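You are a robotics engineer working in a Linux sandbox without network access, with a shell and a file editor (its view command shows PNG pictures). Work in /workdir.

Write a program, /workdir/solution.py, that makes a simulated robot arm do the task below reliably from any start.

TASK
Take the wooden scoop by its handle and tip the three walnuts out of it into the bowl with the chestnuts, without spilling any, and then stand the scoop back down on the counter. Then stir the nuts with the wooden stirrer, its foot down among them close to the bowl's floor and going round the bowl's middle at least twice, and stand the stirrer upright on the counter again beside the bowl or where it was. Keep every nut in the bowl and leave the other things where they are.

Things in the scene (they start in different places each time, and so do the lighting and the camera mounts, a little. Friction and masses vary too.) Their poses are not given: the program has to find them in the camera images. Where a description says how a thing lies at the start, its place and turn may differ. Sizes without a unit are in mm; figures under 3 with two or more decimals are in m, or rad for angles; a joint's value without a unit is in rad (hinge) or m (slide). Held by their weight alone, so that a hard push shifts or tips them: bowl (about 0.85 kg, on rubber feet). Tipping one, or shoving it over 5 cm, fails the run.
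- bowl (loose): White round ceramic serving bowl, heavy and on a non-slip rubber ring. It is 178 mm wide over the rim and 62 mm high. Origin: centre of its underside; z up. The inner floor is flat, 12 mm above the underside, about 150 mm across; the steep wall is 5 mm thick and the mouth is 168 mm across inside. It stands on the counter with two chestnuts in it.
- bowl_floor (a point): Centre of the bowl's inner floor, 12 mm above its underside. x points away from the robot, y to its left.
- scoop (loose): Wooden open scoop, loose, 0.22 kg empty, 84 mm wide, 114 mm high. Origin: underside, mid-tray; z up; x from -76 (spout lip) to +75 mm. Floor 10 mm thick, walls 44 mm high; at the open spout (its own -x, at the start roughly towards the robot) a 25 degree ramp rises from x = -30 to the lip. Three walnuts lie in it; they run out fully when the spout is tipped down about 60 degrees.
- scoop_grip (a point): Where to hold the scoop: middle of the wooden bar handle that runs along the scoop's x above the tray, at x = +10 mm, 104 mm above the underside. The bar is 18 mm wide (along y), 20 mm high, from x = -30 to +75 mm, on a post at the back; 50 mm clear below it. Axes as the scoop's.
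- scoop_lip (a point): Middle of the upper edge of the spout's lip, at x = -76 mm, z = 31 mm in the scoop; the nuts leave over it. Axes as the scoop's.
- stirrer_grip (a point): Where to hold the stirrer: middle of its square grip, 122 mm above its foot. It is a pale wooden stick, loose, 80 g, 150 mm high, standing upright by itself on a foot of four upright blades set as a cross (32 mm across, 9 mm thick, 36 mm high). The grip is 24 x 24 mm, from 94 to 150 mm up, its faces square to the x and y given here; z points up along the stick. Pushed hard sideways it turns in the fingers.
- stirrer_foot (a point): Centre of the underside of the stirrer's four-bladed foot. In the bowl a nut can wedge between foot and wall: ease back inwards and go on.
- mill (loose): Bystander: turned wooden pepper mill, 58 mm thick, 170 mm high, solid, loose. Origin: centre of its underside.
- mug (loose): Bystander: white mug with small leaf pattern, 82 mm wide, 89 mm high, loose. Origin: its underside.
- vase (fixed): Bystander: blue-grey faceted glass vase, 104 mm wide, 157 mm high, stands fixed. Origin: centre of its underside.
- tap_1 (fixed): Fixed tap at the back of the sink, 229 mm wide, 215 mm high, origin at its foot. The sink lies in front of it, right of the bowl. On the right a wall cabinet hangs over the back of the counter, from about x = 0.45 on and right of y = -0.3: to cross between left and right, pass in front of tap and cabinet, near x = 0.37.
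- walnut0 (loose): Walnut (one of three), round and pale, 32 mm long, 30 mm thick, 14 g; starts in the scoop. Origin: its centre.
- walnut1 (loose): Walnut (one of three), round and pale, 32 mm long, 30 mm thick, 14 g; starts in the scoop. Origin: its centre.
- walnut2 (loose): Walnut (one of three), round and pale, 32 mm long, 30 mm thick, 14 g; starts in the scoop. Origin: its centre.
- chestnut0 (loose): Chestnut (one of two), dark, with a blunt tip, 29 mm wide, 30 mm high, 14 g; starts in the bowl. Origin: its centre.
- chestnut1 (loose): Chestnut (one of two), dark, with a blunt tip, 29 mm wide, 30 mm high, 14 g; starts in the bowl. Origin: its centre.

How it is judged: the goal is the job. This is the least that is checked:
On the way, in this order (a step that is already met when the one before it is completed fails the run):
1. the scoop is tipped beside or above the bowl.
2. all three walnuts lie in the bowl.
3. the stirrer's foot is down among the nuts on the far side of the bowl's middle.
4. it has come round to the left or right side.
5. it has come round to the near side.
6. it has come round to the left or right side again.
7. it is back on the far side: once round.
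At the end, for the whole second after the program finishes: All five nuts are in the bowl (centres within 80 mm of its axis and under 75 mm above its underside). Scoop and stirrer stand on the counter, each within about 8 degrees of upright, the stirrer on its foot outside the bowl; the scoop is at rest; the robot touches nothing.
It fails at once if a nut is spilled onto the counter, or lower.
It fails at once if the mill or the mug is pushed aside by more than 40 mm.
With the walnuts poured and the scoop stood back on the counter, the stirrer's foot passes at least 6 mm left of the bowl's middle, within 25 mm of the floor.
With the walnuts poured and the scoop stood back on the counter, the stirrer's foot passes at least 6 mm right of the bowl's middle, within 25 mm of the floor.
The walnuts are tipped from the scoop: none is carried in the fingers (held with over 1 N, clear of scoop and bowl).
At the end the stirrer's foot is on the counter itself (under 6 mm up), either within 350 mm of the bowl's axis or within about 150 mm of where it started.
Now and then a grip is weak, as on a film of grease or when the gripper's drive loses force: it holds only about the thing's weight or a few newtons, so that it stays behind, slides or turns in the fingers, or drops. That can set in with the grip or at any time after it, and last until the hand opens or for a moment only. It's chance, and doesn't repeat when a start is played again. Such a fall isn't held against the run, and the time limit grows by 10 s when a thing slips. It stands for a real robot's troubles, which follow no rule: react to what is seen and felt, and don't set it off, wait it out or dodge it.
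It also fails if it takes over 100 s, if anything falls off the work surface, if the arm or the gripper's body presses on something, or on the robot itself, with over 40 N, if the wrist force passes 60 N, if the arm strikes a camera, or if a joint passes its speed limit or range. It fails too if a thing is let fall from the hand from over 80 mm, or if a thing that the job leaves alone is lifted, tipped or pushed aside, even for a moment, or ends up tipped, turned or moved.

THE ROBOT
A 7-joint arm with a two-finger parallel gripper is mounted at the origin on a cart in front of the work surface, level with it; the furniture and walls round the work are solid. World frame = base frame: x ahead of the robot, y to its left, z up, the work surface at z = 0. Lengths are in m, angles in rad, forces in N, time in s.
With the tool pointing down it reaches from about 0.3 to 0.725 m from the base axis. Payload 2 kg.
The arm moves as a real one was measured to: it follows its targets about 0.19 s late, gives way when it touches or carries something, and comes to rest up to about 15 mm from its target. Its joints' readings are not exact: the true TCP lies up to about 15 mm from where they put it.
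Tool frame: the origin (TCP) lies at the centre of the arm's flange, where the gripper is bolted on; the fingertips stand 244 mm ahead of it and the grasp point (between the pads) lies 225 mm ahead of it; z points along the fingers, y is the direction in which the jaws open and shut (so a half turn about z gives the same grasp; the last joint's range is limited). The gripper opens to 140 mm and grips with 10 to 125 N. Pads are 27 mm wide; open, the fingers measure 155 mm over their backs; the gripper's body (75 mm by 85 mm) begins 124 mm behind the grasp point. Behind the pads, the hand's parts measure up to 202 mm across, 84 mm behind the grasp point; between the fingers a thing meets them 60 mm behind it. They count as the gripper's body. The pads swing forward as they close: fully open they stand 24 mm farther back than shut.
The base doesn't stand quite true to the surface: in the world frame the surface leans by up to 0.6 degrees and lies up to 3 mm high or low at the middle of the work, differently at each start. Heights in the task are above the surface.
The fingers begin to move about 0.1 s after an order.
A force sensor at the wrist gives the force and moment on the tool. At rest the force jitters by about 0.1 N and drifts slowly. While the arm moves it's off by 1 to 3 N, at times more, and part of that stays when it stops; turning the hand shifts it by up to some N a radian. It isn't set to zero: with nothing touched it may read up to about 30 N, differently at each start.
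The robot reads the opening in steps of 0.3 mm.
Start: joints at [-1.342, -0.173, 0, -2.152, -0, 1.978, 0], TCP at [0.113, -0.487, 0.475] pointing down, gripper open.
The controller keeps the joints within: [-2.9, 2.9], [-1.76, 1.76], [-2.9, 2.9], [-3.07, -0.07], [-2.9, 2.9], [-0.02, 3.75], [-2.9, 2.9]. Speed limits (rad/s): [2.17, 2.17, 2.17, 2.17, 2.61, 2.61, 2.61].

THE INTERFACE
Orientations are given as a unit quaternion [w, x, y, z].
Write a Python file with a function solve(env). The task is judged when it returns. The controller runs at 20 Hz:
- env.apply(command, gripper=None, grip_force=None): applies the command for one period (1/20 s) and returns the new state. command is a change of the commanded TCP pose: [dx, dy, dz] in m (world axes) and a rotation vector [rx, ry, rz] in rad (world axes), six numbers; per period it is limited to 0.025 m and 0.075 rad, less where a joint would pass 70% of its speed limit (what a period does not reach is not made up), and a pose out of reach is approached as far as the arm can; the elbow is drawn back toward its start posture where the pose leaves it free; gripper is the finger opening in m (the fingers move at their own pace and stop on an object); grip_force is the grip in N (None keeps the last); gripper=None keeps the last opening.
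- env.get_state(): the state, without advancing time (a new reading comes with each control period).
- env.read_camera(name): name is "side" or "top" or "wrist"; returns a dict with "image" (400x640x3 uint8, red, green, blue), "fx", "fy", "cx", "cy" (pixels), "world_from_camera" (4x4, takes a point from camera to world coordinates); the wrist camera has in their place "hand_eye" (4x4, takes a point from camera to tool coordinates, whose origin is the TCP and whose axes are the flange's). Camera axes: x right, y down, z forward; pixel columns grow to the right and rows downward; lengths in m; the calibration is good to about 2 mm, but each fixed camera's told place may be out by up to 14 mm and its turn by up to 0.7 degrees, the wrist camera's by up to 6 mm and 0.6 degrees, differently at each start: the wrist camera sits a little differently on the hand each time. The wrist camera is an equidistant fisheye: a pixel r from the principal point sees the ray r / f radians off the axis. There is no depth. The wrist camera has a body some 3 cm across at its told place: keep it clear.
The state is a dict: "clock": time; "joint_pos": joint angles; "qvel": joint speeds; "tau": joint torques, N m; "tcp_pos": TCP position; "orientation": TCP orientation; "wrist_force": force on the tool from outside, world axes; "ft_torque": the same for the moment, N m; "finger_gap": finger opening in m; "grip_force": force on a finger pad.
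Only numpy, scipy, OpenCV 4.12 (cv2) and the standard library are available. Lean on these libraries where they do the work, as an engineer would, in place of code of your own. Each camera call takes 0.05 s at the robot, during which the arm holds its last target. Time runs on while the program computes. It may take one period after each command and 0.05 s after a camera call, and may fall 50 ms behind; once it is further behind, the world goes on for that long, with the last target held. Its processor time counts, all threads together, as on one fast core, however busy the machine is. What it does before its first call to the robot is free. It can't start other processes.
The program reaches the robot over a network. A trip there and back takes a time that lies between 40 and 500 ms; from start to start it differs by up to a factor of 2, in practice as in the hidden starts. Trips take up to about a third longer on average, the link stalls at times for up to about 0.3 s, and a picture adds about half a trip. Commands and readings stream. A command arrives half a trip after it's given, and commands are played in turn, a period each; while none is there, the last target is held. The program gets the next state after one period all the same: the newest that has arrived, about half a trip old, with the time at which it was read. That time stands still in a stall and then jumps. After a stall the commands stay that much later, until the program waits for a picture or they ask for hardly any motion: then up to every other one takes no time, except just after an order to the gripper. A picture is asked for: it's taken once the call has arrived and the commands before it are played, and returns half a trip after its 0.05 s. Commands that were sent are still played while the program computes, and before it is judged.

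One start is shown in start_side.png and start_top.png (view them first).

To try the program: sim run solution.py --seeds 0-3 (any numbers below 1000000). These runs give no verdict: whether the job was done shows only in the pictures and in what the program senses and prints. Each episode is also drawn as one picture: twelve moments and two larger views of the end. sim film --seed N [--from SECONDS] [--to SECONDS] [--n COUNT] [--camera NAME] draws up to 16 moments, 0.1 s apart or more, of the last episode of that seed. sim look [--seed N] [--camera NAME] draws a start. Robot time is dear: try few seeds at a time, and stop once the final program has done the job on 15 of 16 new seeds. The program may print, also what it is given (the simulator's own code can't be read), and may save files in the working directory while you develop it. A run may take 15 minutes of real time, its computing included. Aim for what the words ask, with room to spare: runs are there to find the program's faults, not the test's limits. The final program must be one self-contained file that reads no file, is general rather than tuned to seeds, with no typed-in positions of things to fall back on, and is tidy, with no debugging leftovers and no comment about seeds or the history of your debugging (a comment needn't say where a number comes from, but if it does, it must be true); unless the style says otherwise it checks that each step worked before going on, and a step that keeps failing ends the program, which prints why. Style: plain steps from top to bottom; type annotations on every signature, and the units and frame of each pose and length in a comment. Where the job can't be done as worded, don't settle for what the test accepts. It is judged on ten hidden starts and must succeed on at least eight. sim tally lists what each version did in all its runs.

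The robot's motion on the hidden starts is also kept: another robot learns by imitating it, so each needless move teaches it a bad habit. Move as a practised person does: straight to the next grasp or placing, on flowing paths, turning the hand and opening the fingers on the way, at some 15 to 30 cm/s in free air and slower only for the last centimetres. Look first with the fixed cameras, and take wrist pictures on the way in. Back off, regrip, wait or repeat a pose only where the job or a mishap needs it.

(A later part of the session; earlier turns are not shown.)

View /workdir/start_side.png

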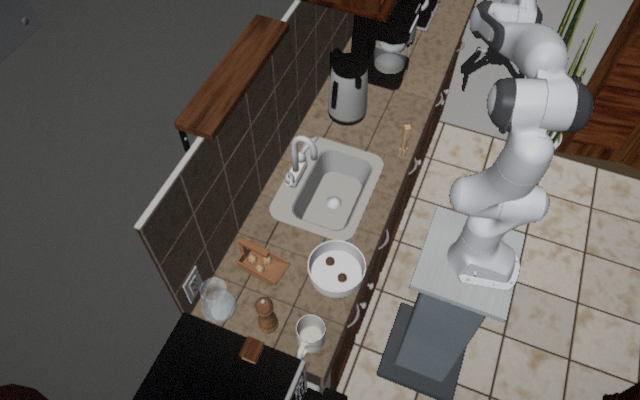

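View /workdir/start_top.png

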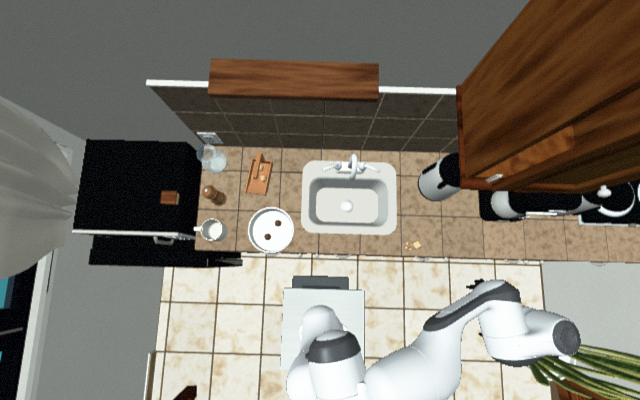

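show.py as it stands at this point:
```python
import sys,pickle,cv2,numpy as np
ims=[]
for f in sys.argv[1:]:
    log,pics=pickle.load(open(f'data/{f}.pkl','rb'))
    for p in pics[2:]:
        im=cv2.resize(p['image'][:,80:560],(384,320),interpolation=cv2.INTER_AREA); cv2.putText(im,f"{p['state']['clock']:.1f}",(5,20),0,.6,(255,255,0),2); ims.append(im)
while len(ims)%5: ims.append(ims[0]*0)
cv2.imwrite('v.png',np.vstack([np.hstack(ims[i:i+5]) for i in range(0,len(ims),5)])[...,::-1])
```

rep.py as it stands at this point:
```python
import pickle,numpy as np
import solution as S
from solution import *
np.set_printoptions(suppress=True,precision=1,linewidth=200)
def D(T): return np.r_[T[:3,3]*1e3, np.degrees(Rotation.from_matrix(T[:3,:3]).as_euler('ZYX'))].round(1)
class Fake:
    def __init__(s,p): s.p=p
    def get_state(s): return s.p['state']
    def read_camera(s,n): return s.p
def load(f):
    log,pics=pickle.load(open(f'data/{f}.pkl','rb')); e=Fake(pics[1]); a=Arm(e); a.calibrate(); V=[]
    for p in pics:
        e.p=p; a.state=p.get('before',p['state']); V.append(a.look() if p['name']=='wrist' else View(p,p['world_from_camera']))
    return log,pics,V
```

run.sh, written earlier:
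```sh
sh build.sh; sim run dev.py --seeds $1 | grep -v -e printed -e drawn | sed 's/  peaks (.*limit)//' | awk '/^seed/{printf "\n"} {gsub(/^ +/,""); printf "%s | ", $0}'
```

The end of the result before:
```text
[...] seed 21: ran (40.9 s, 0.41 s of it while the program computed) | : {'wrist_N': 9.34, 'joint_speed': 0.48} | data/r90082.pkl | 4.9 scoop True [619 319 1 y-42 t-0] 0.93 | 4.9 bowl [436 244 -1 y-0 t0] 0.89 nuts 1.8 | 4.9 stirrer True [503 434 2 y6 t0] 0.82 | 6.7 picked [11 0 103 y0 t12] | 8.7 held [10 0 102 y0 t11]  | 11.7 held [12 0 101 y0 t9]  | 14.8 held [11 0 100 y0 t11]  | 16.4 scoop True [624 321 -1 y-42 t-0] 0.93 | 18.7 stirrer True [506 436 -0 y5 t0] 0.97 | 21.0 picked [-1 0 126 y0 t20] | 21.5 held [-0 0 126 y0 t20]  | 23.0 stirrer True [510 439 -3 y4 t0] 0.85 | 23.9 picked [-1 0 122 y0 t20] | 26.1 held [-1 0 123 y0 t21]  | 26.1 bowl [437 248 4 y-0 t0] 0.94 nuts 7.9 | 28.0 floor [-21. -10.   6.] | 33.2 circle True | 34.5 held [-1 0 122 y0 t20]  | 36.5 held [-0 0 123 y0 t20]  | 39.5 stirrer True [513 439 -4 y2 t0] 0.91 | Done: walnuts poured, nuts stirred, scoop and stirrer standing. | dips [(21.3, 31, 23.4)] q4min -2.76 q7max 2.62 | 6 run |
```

```bash
cd /workdir; sed -i "s/^INJECT = .*/INJECT = {'80200':('tip_out',0.7,'drop',.4),'82854':('tip_out',0,'grease',99),'77872':('tip_out',4.7,'drop',.4),'59300':('circle',2,'drop',.6),'55566':('carry_to_bowl',1.0,'drop',.4)}/" wrap.py; sh run.sh 16-20; ls -t pics | head -5
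```

```text

seed 16: ran (50.98 s, 0.68 s of it while the program computed) | : {'wrist_N': 13.0, 'joint_speed': 0.53} | data/r80200.pkl | 0.7 stirrer True [341 -384 -0 y-9 t-0] 0.96 | 4.5 scoop True [605 175 4 y20 t0] 0.95 | 4.5 bowl [389 255 0 y-0 t0] 0.9 nuts 1.7 | 6.2 picked [7 0 103 y0 t12] | 7.0 INJECT ('tip_out', 0.7, 'drop', 0.4) | Scoop: it has slipped out of the fingers | 9.7 bowl [390 256 0 y-0 t0] 1.0 nuts 1.7 | 9.8 scoop True [604 187 4 y10 t0] 1.0 | 11.0 scoop True [604 187 2 y11 t0] 0.99 | 13.4 picked [9 0 105 y0 t12] | 15.5 held [11 0 103 y0 t12]  | 18.6 held [14 0 101 y0 t9]  | 22.1 held [13 0 102 y0 t11]  | 23.9 scoop True [609 177 2 y21 t0] 0.96 | 27.6 stirrer True [347 -382 1 y-2 t-0] 0.92 | 29.3 picked [-1 0 123 y0 t20] | 33.7 held [1 0 122 y0 t21]  | 33.7 bowl [390 258 6 y-0 t0] 0.93 nuts 7.6 | 35.9 floor [29. 22.  7.] | 41.2 circle True | 42.6 held [1 0 122 y0 t20]  | 46.7 held [1 0 121 y0 t21]  | 49.6 stirrer True [354 -383 4 y-8 t-0] 0.92 | Done: walnuts poured, nuts stirred, scoop and stirrer standing. | dips [(7.2, 75, 15.5), (7.2, 47, 16.4), (7.3, 0, 22.4)] q4min -2.85 q7max 2.67 | 
seed 17: ran (44.58 s, 0.53 s of it while the program computed) | : {'wrist_N': 10.17, 'joint_speed': 0.49} | data/r82854.pkl | 0.7 stirrer True [375 -357 -0 y-6 t-0] 1.0 | 4.8 scoop True [602 290 7 y8 t0] 0.85 | 4.8 bowl [412 255 1 y-0 t0] 1.0 nuts 2.2 | 6.9 picked [6 0 102 y0 t12] | 7.0 INJECT ('tip_out', 0, 'grease', 99) | 9.1 held [12 0 106 y0 t11]  | 12.0 held [14 0 105 y0 t11]  | 15.3 held [14 0 104 y0 t11]  | 17.3 scoop True [607 294 5 y8 t0] 0.98 | 21.2 stirrer True [384 -353 -2 y-6 t-0] 0.97 | 23.1 picked [-1 0 122 y0 t20] | 27.4 held [1 0 123 y0 t19]  | 27.4 bowl [413 256 6 y-0 t0] 0.92 nuts 7.5 | 29.3 floor [-14.  23.  11.] | 34.5 circle True | 36.0 held [0 0 124 y0 t19]  | 40.0 held [1 0 123 y0 t19]  | 43.2 stirrer True [391 -358 -3 y-5 t-0] 0.97 | Done: walnuts poured, nuts stirred, scoop and stirrer standing. | dips [(7.3, 73, 15.5)] q4min -2.82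 q7max 2.64 | 
seed 18: ran (44.05 s, 0.85 s of it while the program computed) | : {'wrist_N': 21.42, 'joint_speed': 0.48} | data/r77872.pkl | 0.7 stirrer True [416 -417 -1 y-49 t-0] 1.0 | 4.7 scoop True [611 194 8 y-10 t-0] 0.96 | 4.7 bowl [388 247 0 y-0 t0] 1.0 nuts 1.8 | 6.4 picked [6 0 101 y0 t11] | 8.2 held [11 0 107 y0 t10]  | 11.1 held [13 0 106 y0 t9]  | 11.2 INJECT ('tip_out', 4.7, 'drop', 0.4) | 14.3 held [13 0 106 y0 t9]  | 15.5 scoop False [619 190 59 y-10 t-0] 0.4 | Scoop: it has not stayed standing | 17.4 scoop True [553 206 0 y-24 t-0] 1.0 | 20.7 stirrer True [428 -417 -3 y-54 t-0] 0.93 | 22.6 picked [-3 0 124 y0 t20] | 27.0 held [-0 0 126 y0 t20]  | 27.0 bowl [390 250 6 y-0 t0] 0.93 nuts 8.0 | 29.2 floor [-2. 30.  4.] | 34.3 circle True | 35.7 held [1 0 125 y0 t19]  | 39.7 held [2 0 124 y0 t19]  | 42.7 stirrer True [431 -421 -3 y-53 t-0] 0.94 | Done: walnuts poured, nuts stirred, scoop and stirrer standing. | dips [(11.3, 75, 15.2), (11.4, 48, 16.4), (11.4, 0, 22.1)] q4min -2.84 q7max 2.67 | 
seed 19: ran (92.17 s, 2.64 s of it while the program computed) | : {'wrist_N': 14.09, 'joint_speed': 0.69} | data/r59300.pkl | 0.8 stirrer True [316 -349 -1 y-21 t-0] 0.98 | 5.0 scoop True [591 261 5 y-22 t-0] 0.86 | 5.0 bowl [387 287 -1 y-0 t0] 1.0 nuts 1.2 | 6.7 picked [10 0 103 y0 t12] | 7.3 held [13 0 101 y0 t11]  | 8.7 scoop True [591 262 3 y-23 t-0] 0.94 | 9.6 picked [12 0 103 y0 t11] | 11.3 held [10 0 101 y0 t9]  | 14.2 held [11 0 101 y0 t8]  | 17.2 held [11 0 99 y0 t10]  | 19.3 scoop True [595 266 3 y-23 t-0] 0.94 | 23.0 stirrer True [326 -346 -3 y-24 t-0] 0.98 | 24.9 picked [-3 0 121 y0 t20] | 29.5 held [-3 0 122 y0 t22]  | 29.5 bowl [388 287 4 y-0 t0] 0.92 nuts 7.4 | 31.5 floor [ 9. 30. 10.] | 33.6 INJECT ('circle', 2, 'drop', 0.6) | 34.3 circle False | Stirrer: it has slipped out of the fingers | 36.5 bowl [388 288 5 y-0 t0] 0.93 nuts 7.9 | 36.6 stirrer False [326 -346 -3 y-24 t0] 0.43 | 37.0 stirrer True [397 335 29 y-84 t-71] 0.88 | 40.0 stirrer True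 [397 332 28 y-85 t-70] 0.97 | Stirrer: the fingers have met something on the way down | 44.4 bowl [388 286 4 y-0 t0] 0.94 nuts 7.9 | 44.4 stirrer False [397 332 28 y-85 t-70] 0.12 | 44.7 stirrer True [399 338 20 y-75 t-92] 0.86 | 47.7 stirrer False [399 338 20 y-75 t-92] 0.46 | Stirrer: it is not where it was seen | 51.3 bowl [389 286 3 y-0 t0] 0.96 nuts 8.6 | 51.4 stirrer False [399 338 20 y-75 t-92] 0.12 | 52.1 stirrer True [377 360 30 y-87 t-77] 0.93 | 55.0 stirrer True [376 362 26 y-84 t-85] 0.97 | 57.3 picked [-2 0 122 y0 t69] | 64.5 held [-1 0 122 y0 t66]  | 64.5 bowl [388 297 3 y-0 t0] 0.83 nuts 3.5 | 66.8 floor [ 3. 26. 10.] | 70.6 stirrer True [383 324 11 y40 t0] 0.94 | 73.1 picked [-3 0 124 y0 t20] | 74.9 held [-1 0 126 y0 t19]  | 74.9 bowl [387 291 3 y-0 t0] 0.94 nuts 5.6 | 77.0 floor [-18. -17.   6.] | 82.2 circle True | 83.6 held [-0 0 126 y0 t19]  | 87.5 held [1 0 125 y0 t19]  | 90.7 stirrer True [328 -352 -6 y-29 t-0] 0.96 | Done: walnuts poured, nuts stirred, scoop and stirrer standing. | dips [(7.0, 37, 16.7), (7.3, 13, 17.7), (33.8, 75, 22.4), (33.9, 0, 29.7)] q4min -2.85 q7max 2.63 | 
seed 20: ran (76.04 s, 1.45 s of it while the program computed) | : {'wrist_N': 12.1, 'joint_speed': 0.65} | data/r55566.pkl | 4.4 scoop True [597 181 5 y28 t0] 0.99 | 4.5 bowl [384 256 -3 y-0 t0] 0.9 nuts 1.7 | 4.5 stirrer True [532 431 1 y-30 t-0] 0.85 | 6.6 picked [6 0 102 y0 t12] | 9.5 held [11 0 110 y0 t11]  | 11.3 scoop True [600 183 1 y28 t0] 0.97 | 12.8 picked [10 0 105 y0 t12] | 15.3 held [10 0 105 y0 t10]  | 18.1 held [12 0 103 y0 t8]  | 21.8 held [12 0 102 y0 t9]  | 24.0 scoop True [603 183 1 y29 t0] 0.94 | 26.4 stirrer True [533 434 0 y70 t0] 0.98 | 28.3 picked [-3 0 123 y0 t20] | 29.4 INJECT ('carry_to_bowl', 1.0, 'drop', 0.4) | Stirrer: it has slipped out of the fingers | 32.3 bowl [387 257 2 y-0 t0] 0.99 nuts 3.9 | 32.4 stirrer False [533 434 0 y70 t0] 0.4 | 32.9 stirrer True [561 355 20 y-108 t-78] 0.77 | 36.6 stirrer True [557 357 14 y-100 t-89] 0.96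 | 38.8 picked [-11 0 122 y0 t69] | 46.2 held [-10 0 122 y0 t66]  | 46.2 bowl [384 267 2 y-0 t0] 0.59 nuts 3.0 | 48.6 floor [-16.  18.  10.] | 52.4 stirrer True [367 286 11 y55 t0] 0.86 | 54.3 picked [-2 0 124 y0 t20] | 54.9 held [2 0 127 y0 t20]  | NO TOUCH | 56.9 stirrer True [370 291 3 y63 t0] 0.65 | 58.8 picked [2 0 118 y0 t21] | 60.4 held [6 0 119 y0 t22]  | 60.4 bowl [385 259 2 y-0 t0] 0.89 nuts 6.3 | 62.6 floor [  3. -27.   4.] | 67.8 circle True | 69.2 held [7 0 118 y0 t21]  | 71.4 held [9 0 115 y0 t21]  | 74.6 stirrer True [534 437 -3 y66 t0] 0.82 | Done: walnuts poured, nuts stirred, scoop and stirrer standing. | dips [(7.8, 32, 16.7), (7.8, 25, 17.1), (29.6, 74, 22.1), (29.7, 0, 27.8), (54.5, 36, 23.4), (55.0, 9, 23.7)] q4min -2.91 q7max 2.67 | 5 run | film_26_20.png
film_26_19.png
film_26_18.png
film_26_17.png
film_26_16.png
```

```bash
cd /workdir; sim tally; sim film --seed 19 --from 33 --to 72 --n 16 --camera side;  sim film --seed 18 --from 11 --to 17 --n 12 --camera side; python3 show.py r59300
```

View /workdir/v.png

View /workdir/pics/film_26_20.png

```text
version 1, grab.py: 2 runs, on seeds 0-1; peak wrist force 0 N, highest fall 0 mm, largest shift of a thing to be left alone 0 mm
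version 2, explore.py: 3 runs, on seeds 5-7; peak wrist force 6 N, highest fall 0 mm, largest shift of a thing to be left alone 0 mm
version 3, dev.py: 2 runs, on seeds 6-7; peak wrist force 5 N, highest fall 53 mm, largest shift of a thing to be left alone 0 mm
version 4, dev.py: 8 runs, on seeds 8-15; peak wrist force 8 N, highest fall 53 mm, largest shift of a thing to be left alone 0 mm
version 5, dev.py: 6 runs, on seeds 16-21; peak wrist force 12 N, highest fall 52 mm, largest shift of a thing to be left alone 1 mm
version 6, dev.py: 5 runs, on seeds 16-20; peak wrist force 21 N, highest fall 56 mm, largest shift of a thing to be left alone 1 mm
The program as it stands hasn't run.
picture: /workdir/pics/part_0_19.png
picture: /workdir/pics/part_1_18.png
```

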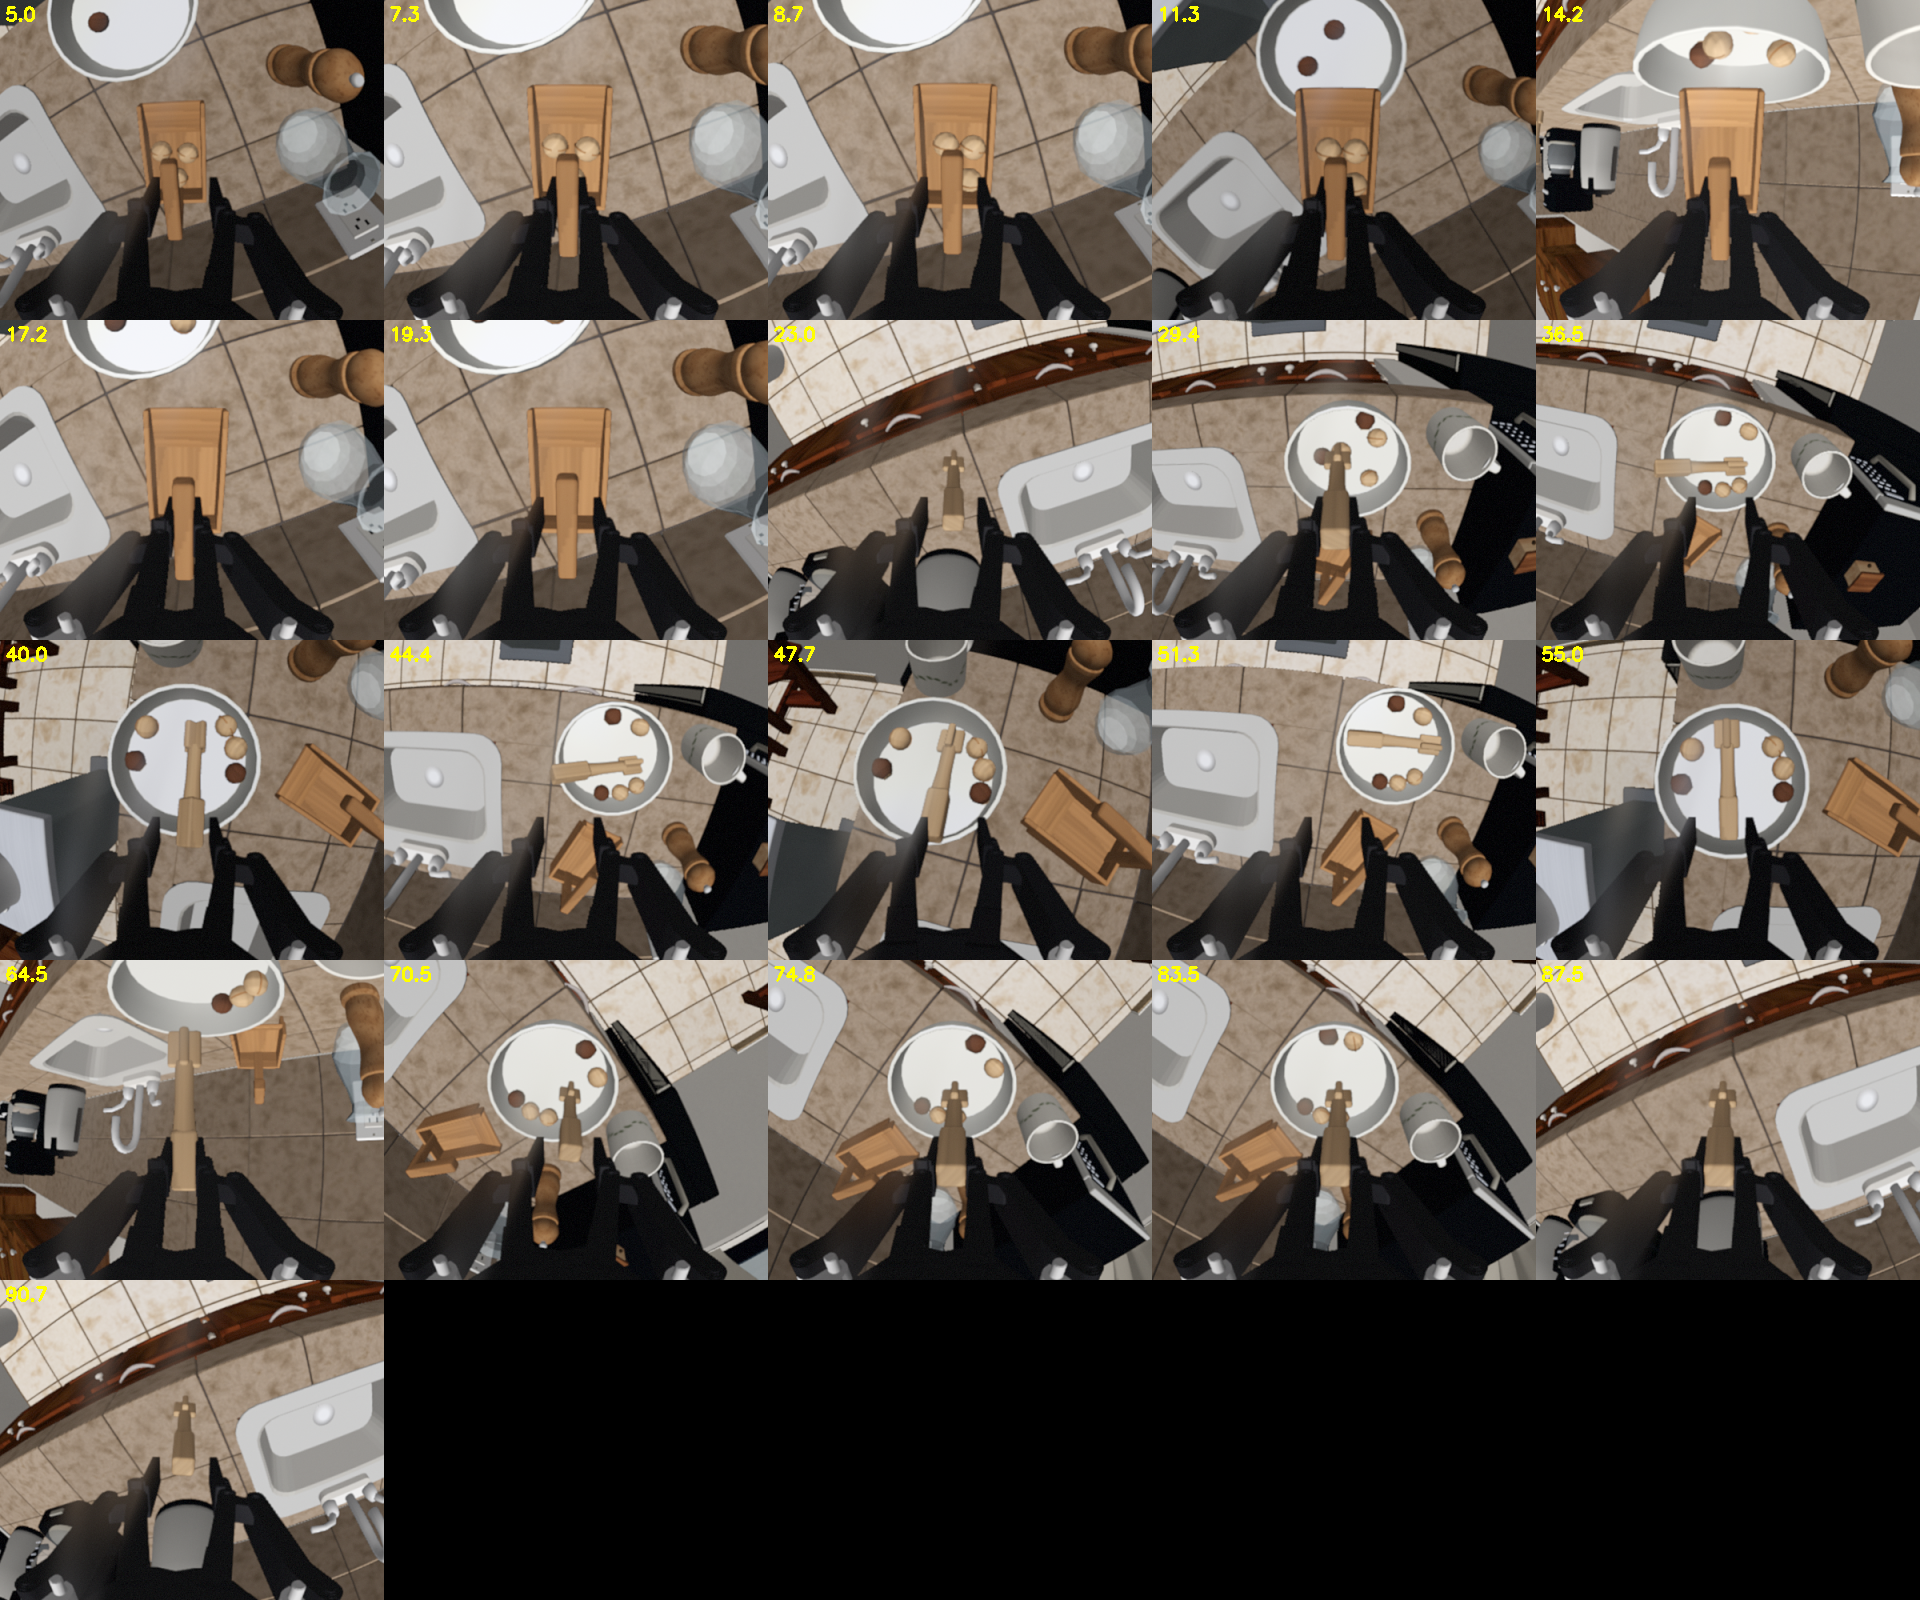

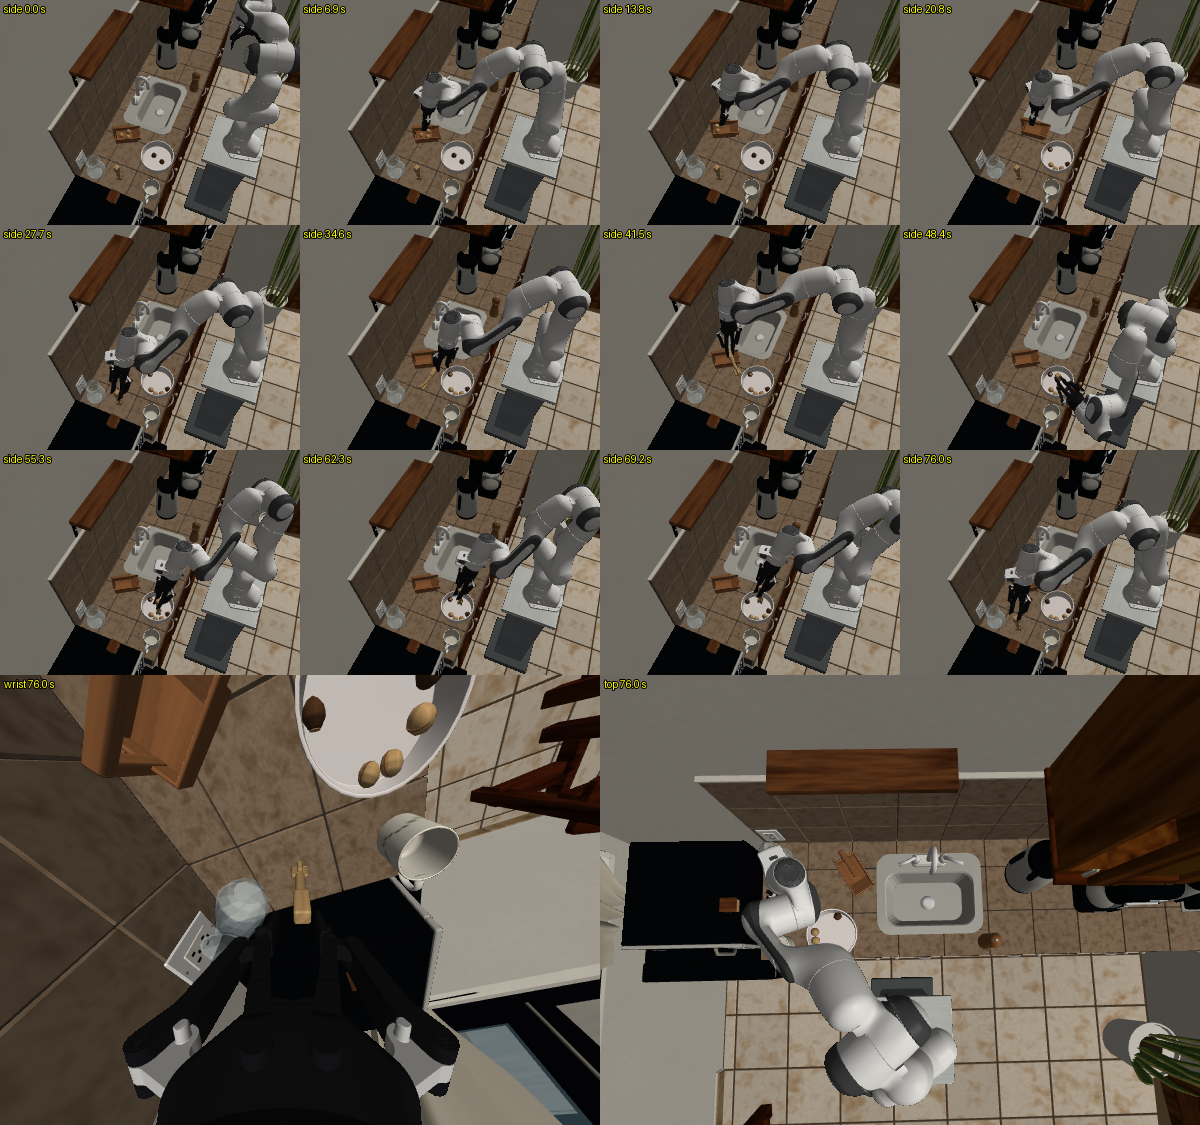

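View /workdir/pics/part_1_18.png

```bash
cd /workdir; python3 show.py r77872; python3 - <<'E'
from rep import *
from scipy.ndimage import median_filter
for f in 'r80200 r82854 r77872 r59300 r55566 r90082'.split():
    log,pics=pickle.load(open(f'data/{f}.pkl','rb'))
    t=np.array([s['clock'] for _,_,s in log]); F=np.array([s['wrist_force'] for _,_,s in log]); R=F-median_filter(F,(41,1)); n=np.linalg.norm(R,axis=1)
    print(f,[(round(t[i],1),R[i].round().tolist()) for i in range(1,len(t)-1) if n[i]>4.5 and n[i]==n[max(0,i-8):i+8].max()])
    if f=='r77872': print([(round(s['clock'],1),round(s['finger_gap']*1e3),round(s['grip_force'])) for _,_,s in log[::3] if 11<s['clock']<15.5])
    if f=='r55566':
        a=Arm(Fake(pics[1]))
        for _,_,s in log[15:60:4]: a.state=s; print(D(a.hand))
E
```

View /workdir/v.png

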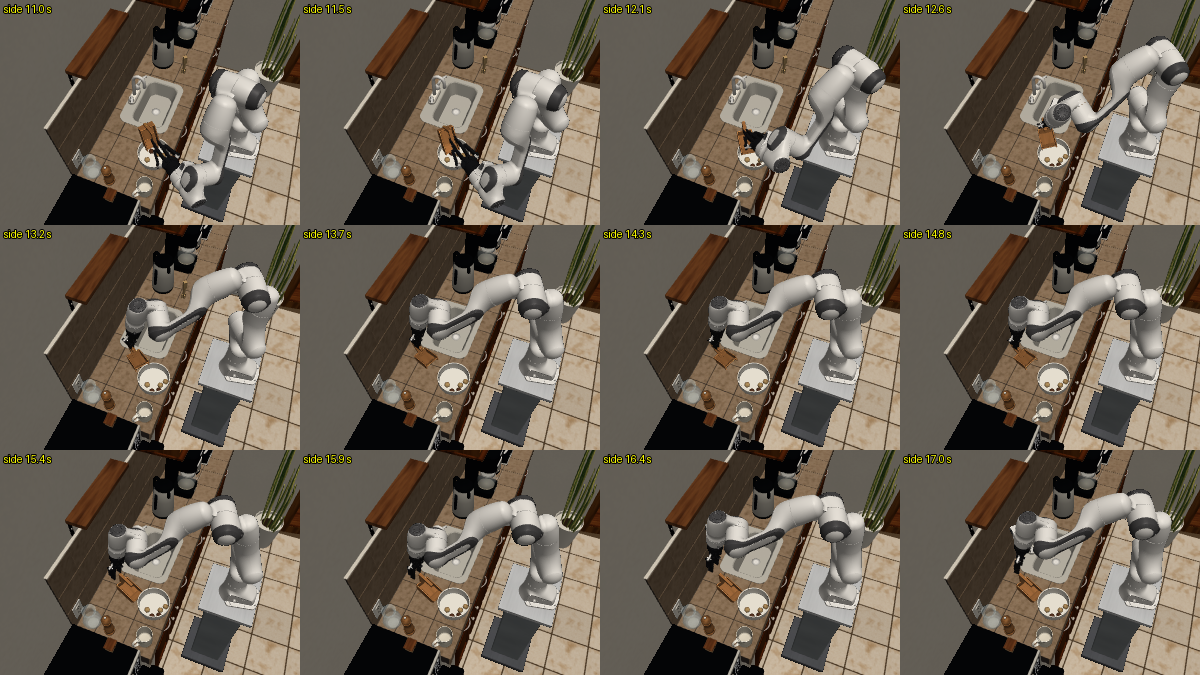

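```text
r80200 [(np.float64(23.5), [-1.0, -1.0, 5.0]), (np.float64(36.2), [-3.0, -0.0, 14.0]), (np.float64(47.8), [-3.0, 3.0, 11.0])]
r82854 [(np.float64(7.8), [2.0, 0.0, -5.0]), (np.float64(16.8), [-1.0, -1.0, 6.0]), (np.float64(29.6), [-1.0, -1.0, 11.0]), (np.float64(41.4), [-2.0, 0.0, 8.0])]
r77872 [(np.float64(6.4), [-0.0, -0.0, 5.0]), (np.float64(15.0), [-1.0, -3.0, 21.0]), (np.float64(29.0), [-6.0, -5.0, 17.0]), (np.float64(40.8), [-4.0, 3.0, 11.0])]
[(11.3, 15, 75), (11.4, 22, 0), (11.6, 22, 0), (11.7, 22, 0), (11.8, 22, 0), (12.0, 9, 78), (12.2, 9, 78), (12.3, 9, 79), (12.5, 9, 79), (12.6, 9, 80), (12.8, 9, 80), (12.9, 9, 80), (13.1, 9, 81), (13.2, 9, 80), (13.4, 9, 80), (13.5, 9, 80), (13.7, 9, 80), (13.7, 9, 80), (14.5, 9, 85), (14.6, 9, 85), (14.8, 9, 86), (14.9, 9, 89), (15.1, 9, 87), (15.2, 37, 0)]
r59300 [(np.float64(2.8), [3.0, 4.0, -1.0]), (np.float64(8.2), [-2.0, -0.0, 5.0]), (np.float64(18.8), [-2.0, -0.0, 8.0]), (np.float64(20.4), [0.0, 3.0, 4.0]), (np.float64(31.6), [-2.0, -0.0, 11.0]), (np.float64(41.1), [-7.0, -2.0, 15.0]), (np.float64(47.4), [-2.0, 1.0, 13.0]), (np.float64(57.3), [-3.0, -3.0, 10.0]), (np.float64(66.9), [-2.0, -0.0, 6.0]), (np.float64(77.2), [-2.0, -2.0, 13.0]), (np.float64(89.0), [-1.0, 0.0, 7.0])]
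r55566 [(np.float64(23.4), [-2.0, -0.0, 6.0]), (np.float64(48.8), [-3.0, 0.0, 8.0]), (np.float64(62.7), [-2.0, -2.0, 10.0]), (np.float64(73.0), [-1.0, -1.0, 6.0])]
[ 162.1 -430.1  240.4  -66.4    0.7    0. ]
[ 193.4 -386.6  236.8  -59.7    0.1    0.3]
[ 230.6 -328.   230.6  -50.7   -1.1    0.5]
[ 264.4 -275.3  223.6  -42.3   -2.2    0.5]
[ 283.5 -246.2  219.8  -37.6   -2.9    0.5]
[ 326.5 -180.2  211.4  -27.    -4.5    0.1]
[ 340.6 -157.7  208.7  -23.    -5.2   -0.1]
[ 374.4 -107.9  204.7  -14.5   -7.    -0.7]
[404.3 -57.7 197.9  -6.2  -8.3  -1.2]
[436.4  -9.7 194.4   1.9  -9.4  -1.1]
[469.8  41.3 191.    9.9 -10.5  -0.4]
[502.4  90.6 187.1  18.1 -11.3  -0.2]
r90082 [(np.float64(6.8), [-2.0, -0.0, 5.0]), (np.float64(7.3), [1.0, -1.0, -5.0]), (np.float64(16.0), [-2.0, -0.0, 4.0]), (np.float64(28.2), [-2.0, -0.0, 10.0]), (np.float64(37.9), [-1.0, -1.0, 6.0])]
```

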